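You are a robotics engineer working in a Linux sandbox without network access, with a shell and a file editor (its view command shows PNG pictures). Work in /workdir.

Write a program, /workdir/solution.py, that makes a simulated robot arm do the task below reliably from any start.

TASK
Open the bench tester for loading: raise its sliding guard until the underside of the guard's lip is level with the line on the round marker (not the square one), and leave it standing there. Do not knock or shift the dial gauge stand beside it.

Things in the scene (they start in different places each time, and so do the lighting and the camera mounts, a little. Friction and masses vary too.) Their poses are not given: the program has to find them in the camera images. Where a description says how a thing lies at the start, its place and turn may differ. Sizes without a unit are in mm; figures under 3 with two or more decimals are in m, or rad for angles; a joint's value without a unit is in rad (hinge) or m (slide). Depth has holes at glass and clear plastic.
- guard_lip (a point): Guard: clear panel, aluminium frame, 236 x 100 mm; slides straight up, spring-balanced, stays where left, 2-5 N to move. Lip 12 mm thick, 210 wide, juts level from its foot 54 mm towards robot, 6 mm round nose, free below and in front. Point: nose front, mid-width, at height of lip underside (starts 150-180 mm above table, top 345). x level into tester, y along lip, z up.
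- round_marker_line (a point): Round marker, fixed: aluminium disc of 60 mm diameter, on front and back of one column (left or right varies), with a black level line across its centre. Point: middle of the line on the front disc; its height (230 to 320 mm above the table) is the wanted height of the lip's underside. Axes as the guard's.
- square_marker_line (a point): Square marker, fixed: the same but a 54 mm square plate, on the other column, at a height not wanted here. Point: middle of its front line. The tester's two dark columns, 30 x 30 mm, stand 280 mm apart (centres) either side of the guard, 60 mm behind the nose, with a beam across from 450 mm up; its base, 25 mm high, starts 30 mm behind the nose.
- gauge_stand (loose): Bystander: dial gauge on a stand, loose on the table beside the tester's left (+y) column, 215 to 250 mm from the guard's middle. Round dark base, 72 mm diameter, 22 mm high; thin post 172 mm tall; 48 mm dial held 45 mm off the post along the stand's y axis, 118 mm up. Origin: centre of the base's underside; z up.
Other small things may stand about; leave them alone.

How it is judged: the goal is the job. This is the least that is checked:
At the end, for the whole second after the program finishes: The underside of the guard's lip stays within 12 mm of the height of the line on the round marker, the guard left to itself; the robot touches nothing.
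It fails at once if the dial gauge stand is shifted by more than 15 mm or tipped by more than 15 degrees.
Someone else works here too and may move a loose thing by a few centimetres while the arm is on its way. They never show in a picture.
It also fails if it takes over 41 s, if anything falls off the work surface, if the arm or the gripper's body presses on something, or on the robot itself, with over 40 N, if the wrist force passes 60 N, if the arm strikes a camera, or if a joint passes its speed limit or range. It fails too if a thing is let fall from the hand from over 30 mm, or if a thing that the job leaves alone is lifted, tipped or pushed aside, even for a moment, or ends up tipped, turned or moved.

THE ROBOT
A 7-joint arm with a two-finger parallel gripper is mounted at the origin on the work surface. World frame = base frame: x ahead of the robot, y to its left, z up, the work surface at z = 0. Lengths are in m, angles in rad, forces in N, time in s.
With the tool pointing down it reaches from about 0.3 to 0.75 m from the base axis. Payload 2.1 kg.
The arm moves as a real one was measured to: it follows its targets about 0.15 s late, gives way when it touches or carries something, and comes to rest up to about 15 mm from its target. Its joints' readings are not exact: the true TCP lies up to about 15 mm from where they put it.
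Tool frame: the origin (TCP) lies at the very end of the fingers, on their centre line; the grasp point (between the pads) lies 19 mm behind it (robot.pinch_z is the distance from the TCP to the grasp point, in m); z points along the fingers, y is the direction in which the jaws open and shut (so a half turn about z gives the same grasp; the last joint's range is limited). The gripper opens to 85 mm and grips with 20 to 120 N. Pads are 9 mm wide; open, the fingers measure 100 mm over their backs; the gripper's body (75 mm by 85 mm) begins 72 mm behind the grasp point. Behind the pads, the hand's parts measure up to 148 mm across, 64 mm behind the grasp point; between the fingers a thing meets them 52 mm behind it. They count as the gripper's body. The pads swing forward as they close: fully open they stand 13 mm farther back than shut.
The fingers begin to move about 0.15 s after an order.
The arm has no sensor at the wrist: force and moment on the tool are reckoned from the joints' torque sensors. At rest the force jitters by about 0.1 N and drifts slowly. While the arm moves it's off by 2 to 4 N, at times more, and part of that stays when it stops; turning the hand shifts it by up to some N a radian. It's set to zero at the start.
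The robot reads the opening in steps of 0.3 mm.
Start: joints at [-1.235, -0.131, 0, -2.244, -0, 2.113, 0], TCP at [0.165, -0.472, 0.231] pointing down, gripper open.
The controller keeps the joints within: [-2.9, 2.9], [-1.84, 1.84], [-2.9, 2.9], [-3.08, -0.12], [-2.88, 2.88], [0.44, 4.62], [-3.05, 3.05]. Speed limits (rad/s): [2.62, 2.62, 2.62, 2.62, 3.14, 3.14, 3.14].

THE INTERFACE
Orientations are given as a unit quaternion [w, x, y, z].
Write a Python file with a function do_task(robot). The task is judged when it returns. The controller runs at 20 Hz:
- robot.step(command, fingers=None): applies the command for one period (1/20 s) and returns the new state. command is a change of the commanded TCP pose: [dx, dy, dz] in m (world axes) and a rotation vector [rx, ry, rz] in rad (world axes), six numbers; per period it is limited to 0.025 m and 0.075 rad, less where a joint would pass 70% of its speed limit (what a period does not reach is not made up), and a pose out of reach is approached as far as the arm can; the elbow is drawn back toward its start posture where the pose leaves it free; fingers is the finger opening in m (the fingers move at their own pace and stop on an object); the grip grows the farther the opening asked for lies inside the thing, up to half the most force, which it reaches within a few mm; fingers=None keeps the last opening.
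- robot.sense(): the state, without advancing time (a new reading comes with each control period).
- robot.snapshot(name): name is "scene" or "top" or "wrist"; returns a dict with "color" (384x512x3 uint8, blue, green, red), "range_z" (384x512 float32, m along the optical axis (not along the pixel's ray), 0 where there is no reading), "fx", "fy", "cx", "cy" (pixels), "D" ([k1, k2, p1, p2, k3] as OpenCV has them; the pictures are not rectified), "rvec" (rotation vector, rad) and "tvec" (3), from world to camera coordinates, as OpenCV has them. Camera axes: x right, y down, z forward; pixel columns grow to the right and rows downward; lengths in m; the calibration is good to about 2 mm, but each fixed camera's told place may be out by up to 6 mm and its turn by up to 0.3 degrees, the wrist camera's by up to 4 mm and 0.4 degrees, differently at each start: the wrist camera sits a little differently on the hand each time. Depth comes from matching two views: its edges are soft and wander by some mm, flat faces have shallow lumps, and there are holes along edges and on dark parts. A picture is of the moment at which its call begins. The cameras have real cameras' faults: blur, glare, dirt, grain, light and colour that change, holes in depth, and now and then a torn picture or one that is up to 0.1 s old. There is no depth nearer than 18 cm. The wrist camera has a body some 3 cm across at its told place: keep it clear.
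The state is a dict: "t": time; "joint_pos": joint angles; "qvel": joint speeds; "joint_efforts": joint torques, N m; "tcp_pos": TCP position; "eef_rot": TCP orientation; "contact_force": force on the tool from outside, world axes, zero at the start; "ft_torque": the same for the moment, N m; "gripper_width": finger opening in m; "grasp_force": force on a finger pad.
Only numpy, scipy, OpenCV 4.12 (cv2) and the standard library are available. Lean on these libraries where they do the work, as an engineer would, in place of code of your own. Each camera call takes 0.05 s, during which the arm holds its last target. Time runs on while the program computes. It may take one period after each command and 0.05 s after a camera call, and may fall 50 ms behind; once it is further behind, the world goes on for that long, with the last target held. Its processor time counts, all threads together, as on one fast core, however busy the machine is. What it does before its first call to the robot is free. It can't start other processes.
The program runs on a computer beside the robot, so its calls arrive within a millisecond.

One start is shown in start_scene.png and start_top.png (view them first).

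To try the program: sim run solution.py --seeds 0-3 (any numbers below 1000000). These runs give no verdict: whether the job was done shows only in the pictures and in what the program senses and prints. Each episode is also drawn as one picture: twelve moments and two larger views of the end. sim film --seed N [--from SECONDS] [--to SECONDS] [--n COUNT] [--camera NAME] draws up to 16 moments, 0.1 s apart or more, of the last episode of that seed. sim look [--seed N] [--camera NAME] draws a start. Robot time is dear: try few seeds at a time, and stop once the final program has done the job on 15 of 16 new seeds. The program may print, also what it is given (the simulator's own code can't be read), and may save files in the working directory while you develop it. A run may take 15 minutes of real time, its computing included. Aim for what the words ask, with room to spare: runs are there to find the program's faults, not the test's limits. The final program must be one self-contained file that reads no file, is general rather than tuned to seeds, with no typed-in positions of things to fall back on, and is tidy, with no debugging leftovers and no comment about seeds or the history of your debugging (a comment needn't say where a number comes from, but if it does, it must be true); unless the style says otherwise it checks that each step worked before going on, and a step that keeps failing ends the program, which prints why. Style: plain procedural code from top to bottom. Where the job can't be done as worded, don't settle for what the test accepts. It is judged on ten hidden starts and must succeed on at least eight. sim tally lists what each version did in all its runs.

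View /workdir/start_scene.png

View /workdir/start_top.png

```bash
cd /workdir; ls -la; sim --help; nproc; python3 -c "import cv2, scipy; print(cv2.__version__, scipy.__version__)"
```

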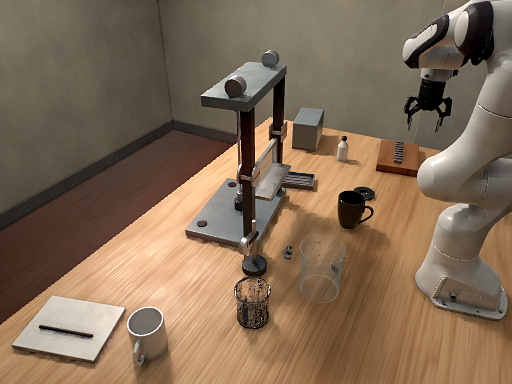

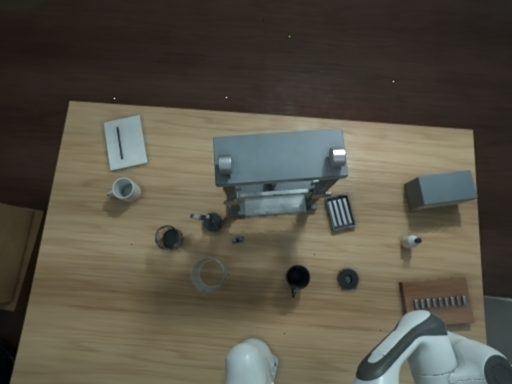

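```text
total 520
drwxr-xr-x  3 agent agent   4096 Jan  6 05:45 .
drwxr-xr-x 23 root  root    4096 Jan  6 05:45 ..
drwxr-xr-x  2 agent agent   4096 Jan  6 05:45 pics
-rw-r--r--  1 agent agent 322896 Jan  1  1970 start_scene.png
-rw-r--r--  1 agent agent 193734 Jan  1  1970 start_top.png
usage: sim [-h] {run,look,film,tally} ...

positional arguments:
  {run,look,film,tally}

options:
  -h, --help            show this help message and exit
4
4.12.0 1.16.1
```

```bash
cd /workdir; sim run --help; sim look --help; sim film --help; ls pics
cat > grab.py <<'E'
import numpy as np, pickle, time, os
def do_task(robot):
    s=robot.sense(); print(s); print([a for a in dir(robot) if not a.startswith('_')], robot.pinch_z)
    d={n:robot.snapshot(n) for n in ("scene","top","wrist")}
    d['s']=s
    for n in ("scene","top","wrist"):
        print(n,{k:v for k,v in d[n].items() if k not in('color','range_z')})
    pickle.dump(d,open('data/g_%d.pkl'%(time.time()*1000),'wb'))
E
mkdir -p data; sim run grab.py --seeds 0-3
```

```text
usage: sim run [-h] [--seeds SEEDS] [--film] program

positional arguments:
  program

options:
  -h, --help     show this help message and exit
  --seeds SEEDS
  --film
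usage: sim look [-h] [--seed SEED] [--camera CAMERA]

options:
  -h, --help       show this help message and exit
  --seed SEED
  --camera CAMERA
usage: sim film [-h] [--seed SEED] [--from START] [--to STOP] [--n N]
                [--camera CAMERA]

options:
  -h, --help       show this help message and exit
  --seed SEED
  --from START
  --to STOP
  --n N
  --camera CAMERA
seed 0: ran (1.45 s)
  peaks (forces smoothed over 0.04 s; joint_speed as a share of its limit): {'wrist_N': 0.05, 'joint_speed': 0.0}
  printed:
    {'t': 0.0, 'joint_pos': array([-1.23500593e+00, -1.27053142e-01,  1.11264439e-05, -2.24287738e+00,
           -4.58951610e-07,  2.11262245e+00,  1.10056593e-05]), 'qvel': array([-0.00091142, -0.00043927, -0.00059936, -0.00028587,  0.00048202,
            0.00165138, -0.00023823]), 'joint_efforts': array([-9.34338691e-03, -2.72526799e+01, -1.29973058e-01,  2.35183610e+01,
            6.83714002e-01,  2.44312784e+00, -1.03195341e-01]), 'tcp_pos': array([ 0.16475384, -0.47204784,  0.22966549]), 'eef_rot': array([-0.00092617,  0.81532582, -0.57900022, -0.00130579]), 'contact_force': array([0., 0., 0.]), 'ft_torque': array([-0.00361289, -0.00233695, -0.00543437]), 'grasp_force': 0.0, 'gripper_width': 0.08543999999999999}
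    ['PlanningError', 'pinch_z', 'sense', 'snapshot', 'step'] 0.0187
    scene {'fx': 391.672, 'fy': 391.672, 'cx': 253.02800000000002, 'cy': 173.652, 'D': array([0., 0., 0., 0., 0.]), 'rvec': array([ 0.64734272, -2.47320935,  1.37119833]), 'tvec': array([0.50469406, 0.29089723, 1.1013883 ])}
    top {'fx': 338.62399999999997, 'fy': 338.62399999999997, 'cx': 255.5, 'cy': 191.5, 'D': array([-0.05,  0.06,  0.  ,  0.  ,  0.  ]), 'rvec': array([ 2.08672735, -2.1424938 ,  0.21576787]), 'tvec': array([0.02552414, 0.61040698, 1.21557868])}
    wrist {'fx': 344.576, 'fy': 345.3333333333333, 'cx': 255.5, 'cy': 191.5, 'D': array([-0.06022,  0.06   ,  0.     ,  0.     ,  0.     ]), 'rvec': array([-2.85480172, -0.48204038, -0.06096792]), 'tvec': array([-0.02067049, -0.51553609,  0.28207012])}
seed 1: ran (1.45 s)
  peaks (forces smoothed over 0.04 s; joint_speed as a share of its limit): {'wrist_N': 0.05, 'joint_speed': 0.0}
  printed:
    {'t': 0.0, 'joint_pos': array([-1.23499884e+00, -1.27046642e-01,  1.23491665e-06, -2.24288444e+00,
            1.54467468e-06,  2.11264121e+00, -3.01376009e-06]), 'qvel': array([-7.70538847e-04, -8.14840846e-05,  1.23872004e-03,  5.47583611e-04,
            6.02957133e-04,  9.20092818e-04,  3.77852307e-05]), 'joint_efforts': array([-7.87669360e-03, -2.72417663e+01, -1.24726497e-01,  2.35313524e+01,
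            6.93435691e-01,  2.44731942e+00, -1.03366219e-01]), 'tcp_pos': array([ 0.16475371, -0.47204991,  0.22966063]), 'eef_rot': array([-0.00092589,  0.81532879, -0.57899603, -0.0013028 ]), 'contact_force': array([0., 0., 0.]), 'ft_torque': array([ 0.00536269, -0.01226958,  0.00363008]), 'grasp_force': 0.0, 'gripper_width': 0.08543999999999999}
    ['PlanningError', 'pinch_z', 'sense', 'snapshot', 'step'] 0.0187
    scene {'fx': 391.672, 'fy': 391.672, 'cx': 253.02800000000002, 'cy': 173.652, 'D': array([0., 0., 0., 0., 0.]), 'rvec': array([ 0.66188648, -2.44909472,  1.38062597]), 'tvec': array([0.51090506, 0.28822483, 1.05225388])}
    top {'fx': 338.62399999999997, 'fy': 338.62399999999997, 'cx': 255.5, 'cy': 191.5, 'D': array([-0.05,  0.06,  0.  ,  0.  ,  0.  ]), 'rvec': array([ 2.06345046, -2.15144025,  0.2176685 ]), 'tvec': array([0.05024744, 0.60637427, 1.23481495])}
    wrist {'fx': 344.576, 'fy': 345.3333333333333, 'cx': 255.5, 'cy': 191.5, 'D': array([-0.06022,  0.06   ,  0.     ,  0.     ,  0.     ]), 'rvec': array([-2.85480172, -0.48204038, -0.06096792]), 'tvec': array([-0.02066743, -0.51553459,  0.2820655 ])}
seed 2: ran (1.45 s)
  peaks (forces smoothed over 0.04 s; joint_speed as a share of its limit): {'wrist_N': 0.05, 'joint_speed': 0.0}
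  printed:
    {'t': 0.0, 'joint_pos': array([-1.23498929e+00, -1.27046399e-01,  5.79671283e-06, -2.24287805e+00,
           -6.17211174e-06,  2.11264690e+00,  1.71316067e-06]), 'qvel': array([ 0.00065256,  0.00030291,  0.00077588, -0.00098823,  0.00048403,
            0.00042851, -0.00026002]), 'joint_efforts': array([-9.54027227e-03, -2.72517838e+01, -1.41037722e-01,  2.35182419e+01,
            6.86703897e-01,  2.44386853e+00, -1.15000116e-01]), 'tcp_pos': array([ 0.16476022, -0.47205231,  0.22966394]), 'eef_rot': array([-0.00091952,  0.81533266, -0.5789906 , -0.00130006]), 'contact_force': array([0., 0., 0.]), 'ft_torque': array([ 0.00135057,  0.00704603, -0.00383753]), 'grasp_force': 0.0, 'gripper_width': 0.08543999999999999}
    ['PlanningError', 'pinch_z', 'sense', 'snapshot', 'step'] 0.0187
    scene {'fx': 391.672, 'fy': 391.672, 'cx': 253.02800000000002, 'cy': 173.652, 'D': array([0., 0., 0., 0., 0.]), 'rvec': array([ 0.58185373, -2.46636902,  1.37746705]), 'tvec': array([0.52762511, 0.27402486, 1.09080337])}
    top {'fx': 338.62399999999997, 'fy': 338.62399999999997, 'cx': 255.5, 'cy': 191.5, 'D': array([-0.05,  0.06,  0.  ,  0.  ,  0.  ]), 'rvec': array([ 2.00010946, -2.22985482,  0.23486424]), 'tvec': array([0.075331  , 0.61006831, 1.24106179])}
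    wrist {'fx': 344.576, 'fy': 345.3333333333333, 'cx': 255.5, 'cy': 191.5, 'D': array([-0.06022,  0.06   ,  0.     ,  0.     ,  0.     ]), 'rvec': array([-2.85480172, -0.48204038, -0.06096792]), 'tvec': array([-0.02066254, -0.51552862,  0.28206064])}
seed 3: ran (1.45 s)
  peaks (forces smoothed over 0.04 s; joint_speed as a share of its limit): {'wrist_N': 0.05, 'joint_speed': 0.0}
  printed:
    {'t': 0.0, 'joint_pos': array([-1.23499617e+00, -1.27047675e-01, -1.28752459e-06, -2.24287885e+00,
            1.10908188e-05,  2.11263747e+00,  3.94971948e-06]), 'qvel': array([ 1.49670865e-04,  4.93048460e-04,  8.40292095e-06, -7.63913020e-04,
            1.72709266e-05, -3.97387798e-04, -3.85658423e-04]), 'joint_efforts': array([ 1.53986742e-03, -2.72471233e+01, -1.35339856e-01,  2.35082750e+01,
            6.86420164e-01,  2.45020305e+00, -1.01088506e-01]), 'tcp_pos': array([ 0.16475617, -0.47205052,  0.22966339]), 'eef_rot': array([-0.00092851,  0.8153254 , -0.57900082, -0.00129917]), 'contact_force': array([0., 0., 0.]), 'ft_torque': array([-0.0035691 , -0.00496169, -0.00758729]), 'grasp_force': 0.0, 'gripper_width': 0.08543999999999999}
    ['PlanningError', 'pinch_z', 'sense', 'snapshot', 'step'] 0.0187
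    scene {'fx': 391.672, 'fy': 391.672, 'cx': 253.02800000000002, 'cy': 173.652, 'D': array([0., 0., 0., 0., 0.]), 'rvec': array([ 0.62951878, -2.46434621,  1.3783062 ]), 'tvec': array([0.52016195, 0.29378002, 1.07693556])}
    top {'fx': 338.62399999999997, 'fy': 338.62399999999997, 'cx': 255.5, 'cy': 191.5, 'D': array([-0.05,  0.06,  0.  ,  0.  ,  0.  ]), 'rvec': array([ 2.14938472, -2.1015    ,  0.17884925]), 'tvec': array([0.02412144, 0.5902219 , 1.25686842])}
    wrist {'fx': 344.576, 'fy': 345.3333333333333, 'cx': 255.5, 'cy': 191.5, 'D': array([-0.06022,  0.06   ,  0.     ,  0.     ,  0.     ]), 'rvec': array([-2.85480172, -0.48204038, -0.06096792]), 'tvec': array([-0.02066814, -0.5155329 ,  0.28206795])}
4 run
```

```bash
cd /workdir; cat > viz.py <<'E'
import numpy as np, cv2, pickle, glob
from scipy.spatial.transform import Rotation as R
def cloud(s):
    h,w=s['range_z'].shape
    K=np.array([[s['fx'],0,s['cx']],[0,s['fy'],s['cy']],[0,0,1]])
    uv=np.stack(np.meshgrid(np.arange(w),np.arange(h)),-1).reshape(-1,1,2).astype(np.float32)
    n=cv2.undistortPoints(uv,K,s['D']).reshape(h,w,2)
    p=np.dstack([n,np.ones((h,w))])*s['range_z'][...,None]
    Rm=cv2.Rodrigues(s['rvec'])[0]
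    return (p-s['tvec'])@Rm
if __name__=='__main__':
  rows=[]
  for f in sorted(glob.glob('data/g_*')):
    d=pickle.load(open(f,'rb'))
    row=[]
    for n in('scene','top'):
        P=cloud(d[n]); z=cv2.applyColorMap(np.clip(P[...,2]/.55*255,0,255).astype(np.uint8),cv2.COLORMAP_TURBO); z[d[n]['range_z']==0]=0
        row+=[d[n]['color'],z]
        Rm=cv2.Rodrigues(d[n]['rvec'])[0]; print(n,-Rm.T@d[n]['tvec'])
    w=d['wrist'];Rm=cv2.Rodrigues(w['rvec'])[0]; Rt=R.from_quat(d['s']['eef_rot'],scalar_first=True).as_matrix()
    print(Rt.T@(-Rm.T@w['tvec']-d['s']['tcp_pos']),'\n',Rt.T@Rm.T,'\n',Rt)
    rows.append(np.hstack(row))
  cv2.imwrite('a.png',np.vstack(rows)); cv2.imwrite('b.png',w['color'])
E
python3 viz.py
```

View /workdir/a.png

View /workdir/b.png

```text
scene [0.08279924 0.91884996 0.81579678]
top [0.36035139 0.02410279 1.3409802 ]
[-0.07049636 -0.01999363 -0.17066417] 
 [[ 1.18953312e-03  9.68291170e-01  2.49821527e-01]
 [-9.99999218e-01  1.24822560e-03 -7.65091860e-05]
 [-3.85916795e-04 -2.49821241e-01  9.68291897e-01]] 
 [[ 3.29512727e-01 -9.44150557e-01 -1.04327459e-03]
 [-9.44145732e-01 -3.29514379e-01  3.01851052e-03]
 [-3.19370236e-03 -9.63438456e-06 -9.99994900e-01]]
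scene [0.0670605  0.90672001 0.79037806]
top [0.33589228 0.02394573 1.33476046]
[-0.07049301 -0.01999442 -0.17066494] 
 [[ 1.20125189e-03  9.68290433e-01  2.49824325e-01]
 [-9.99999201e-01  1.26169684e-03 -8.18096812e-05]
 [-3.94418093e-04 -2.49824027e-01  9.68291175e-01]] 
 [[ 3.29523790e-01 -9.44146686e-01 -1.05224973e-03]
 [-9.44141861e-01 -3.29525470e-01  3.01843775e-03]
 [-3.19659108e-03 -1.17402373e-06 -9.99994891e-01]]
scene [0.06426708 0.92813378 0.82875263]
top [0.3533983  0.01337318 1.31370106]
[-0.07049186 -0.01999543 -0.17066463] 
 [[ 1.19097870e-03  9.68289147e-01  2.49829360e-01]
 [-9.99999212e-01  1.25249556e-03 -8.72599568e-05]
 [-3.97403033e-04 -2.49829059e-01  9.68289876e-01]] 
 [[ 3.29514087e-01 -9.44150067e-01 -1.05677576e-03]
 [-9.44145230e-01 -3.29515781e-01  3.02236623e-03]
 [-3.20179157e-03  1.83754265e-06 -9.99994874e-01]]
scene [0.0835754  0.9342907  0.81452189]
top [0.34732168 0.04090104 1.34006986]
[-0.07049969 -0.01998389 -0.1706564 ] 
 [[ 1.21457936e-03  9.68293376e-01  2.49812856e-01]
 [-9.99999182e-01  1.27640443e-03 -8.54863505e-05]
 [-4.01638103e-04 -2.49812548e-01  9.68294134e-01]] 
 [[ 3.29536381e-01 -9.44142288e-01 -1.05517628e-03]
 [-9.44137506e-01 -3.29538070e-01  3.00486929e-03]
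 [-3.18474492e-03  6.01775609e-06 -9.99994929e-01]]
```

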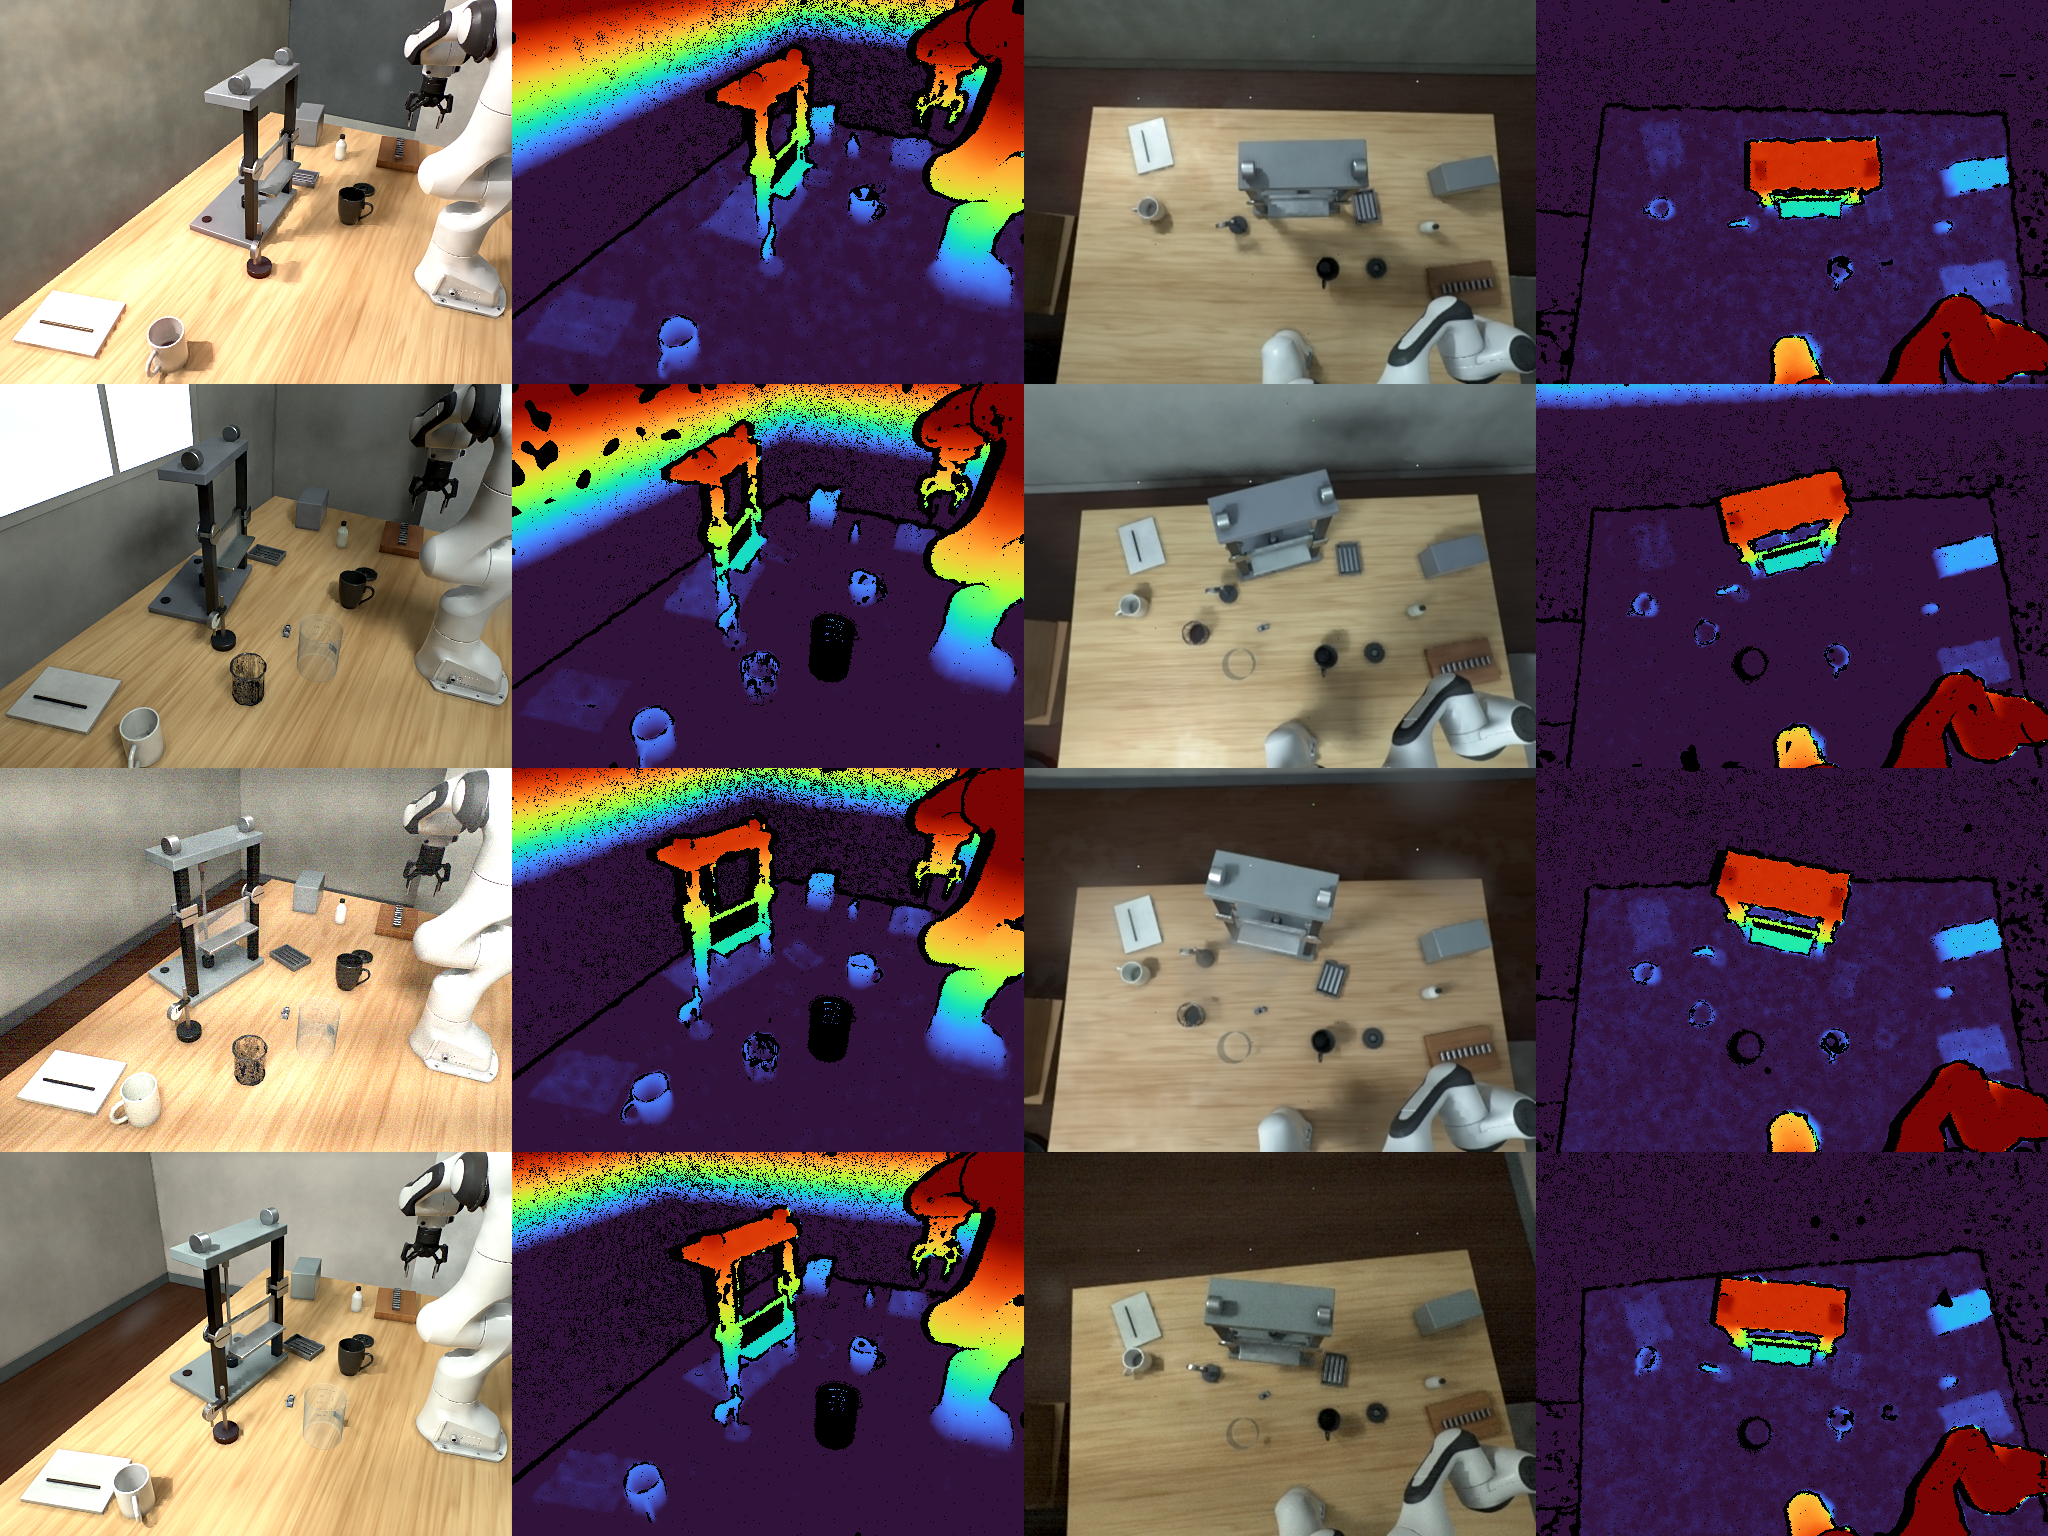

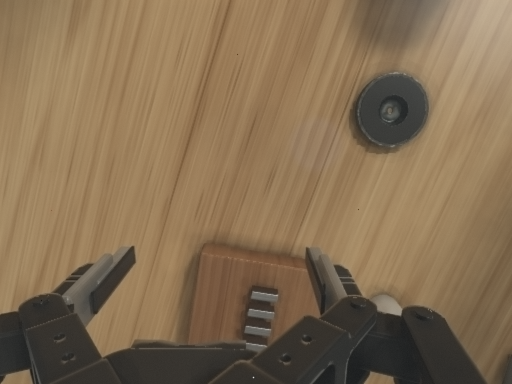

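```bash
cd /workdir; cat > geo.py <<'E'
from viz import *
rows=[]
for f in sorted(glob.glob('data/g_*')):
    d=pickle.load(open(f,'rb'))
    P=cloud(d['top']); ok=d['top']['range_z']>0
    m=ok&(P[...,2]>.44)&(P[...,2]<.5)&(P[...,0]>.35)&(abs(P[...,1])<.4)
    n,l,st,_=cv2.connectedComponentsWithStats(m.astype(np.uint8)); k=1+st[1:,4].argmax()
    p=P[l==k]; r=cv2.minAreaRect(p[:,:2].astype(np.float32)); print('beam',np.round(r[0],3),np.round(r[1],3),r[2],np.median(p[:,2]))
    m=ok&(P[...,2]>.15)&(P[...,2]<.205)&(P[...,0]>.35)&(abs(P[...,1]-r[0][1])<.2)
    n,l,st,_=cv2.connectedComponentsWithStats(m.astype(np.uint8)); k=1+st[1:,4].argmax()
    p=P[l==k]; r2=cv2.minAreaRect(p[:,:2].astype(np.float32)); print(' lip',np.round(r2[0],3),np.round(r2[1],3),r2[2],np.median(p[:,2]))
    a=np.radians((r[2]+45)%90-45); Rz=R.from_euler('z',a).as_matrix()
    row=[]
    for ax in ((0,2),(1,2),(1,0)):
      im=np.zeros((600,600,3),np.uint8)
      for n,c in(('top',(0,255,0)),('scene',(0,100,255))):
        Q=(cloud(d[n])[d[n]['range_z']>0]-[*r[0],0])@Rz
        Q=Q[(abs(Q[:,0]+.1)<.3)&(abs(Q[:,1])<.3)&(Q[:,2]>(.03 if ax==(1,0) else -.02))&(Q[:,2]<.55)]+[.4,.3,.02]
        im[599-(Q[:,ax[1]]*1000).astype(int),(Q[:,ax[0]]*1000).astype(int)]=c
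      im[::100]=80; im[:,::100]=80
      row.append(im)
    rows.append(np.hstack(row))
cv2.imwrite('a.png',np.vstack(rows[1:3]))
E
python3 geo.py
cat > kin.py <<'E'
import numpy as np
from scipy.spatial.transform import Rotation as R
A=[0,0,0,.0825,-.0825,0,.088];D=[.333,0,.316,0,.384,0,0];AL=np.array([0,-1,1,1,-1,1,1])*np.pi/2
def fk(q):
    T=np.eye(4);out=[]
    for a,d,al,t in zip(A,D,AL,q):
        ca,sa,c,s=np.cos(al),np.sin(al),np.cos(t),np.sin(t)
        T=T@np.array([[c,-s,0,a],[s*ca,c*ca,-sa,-d*sa],[s*sa,c*sa,ca,d*ca],[0,0,0,1]]);out.append(T)
    return out
if __name__=='__main__':
    T=fk([-1.235,-.12705,0,-2.24288,0,2.11262,0])[-1]; print(T)
    print(T[:3,:3].T@(np.array([0.16475384,-0.47204784,0.22966549])-T[:3,3]), T[:3,:3].T@R.from_quat([-0.00092617,0.81532582,-0.57900022,-0.00130579],scalar_first=True).as_matrix())
E
python3 kin.py
```

View /workdir/a.png

```text
beam [ 0.595 -0.026] [0.141 0.348] 2.9773223400115967 0.48369635691402624
 lip [ 0.51  -0.031] [0.052 0.221] 1.4011609554290771 0.1785913361563759
beam [0.727 0.035] [0.149 0.346] 13.168563842773438 0.4741712318453737
 lip [0.644 0.016] [0.058 0.24 ] 12.278881072998047 0.1700007011809834
beam [0.738 0.026] [0.344 0.15 ] 76.1373291015625 0.4832337880409171
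 lip [0.66  0.066] [0.252 0.055] 75.51443481445312 0.1948232320762506
beam [0.64  0.036] [0.35  0.146] 78.49592590332031 0.48504926721362956
 lip [0.559 0.058] [0.214 0.053] 77.59185028076172 0.1811943481692684
[[ 3.29519427e-01 -9.44148203e-01 -1.05776099e-03  1.65066609e-01]
 [-9.44143338e-01 -3.29521125e-01  3.03071053e-03 -4.72950991e-01]
 [-3.20999449e-03  1.21477299e-16 -9.99994848e-01  5.28086967e-01]
 [ 0.00000000e+00  0.00000000e+00  0.00000000e+00  1.00000000e+00]]
[ 2.16404447e-06 -2.30670390e-06  2.98423007e-01] [[ 1.00000000e+00 -5.66486853e-06  8.20067983e-06]
 [ 5.66485355e-06  1.00000000e+00  1.82663678e-06]
 [-8.20069018e-06 -1.82659032e-06  1.00000000e+00]]
```

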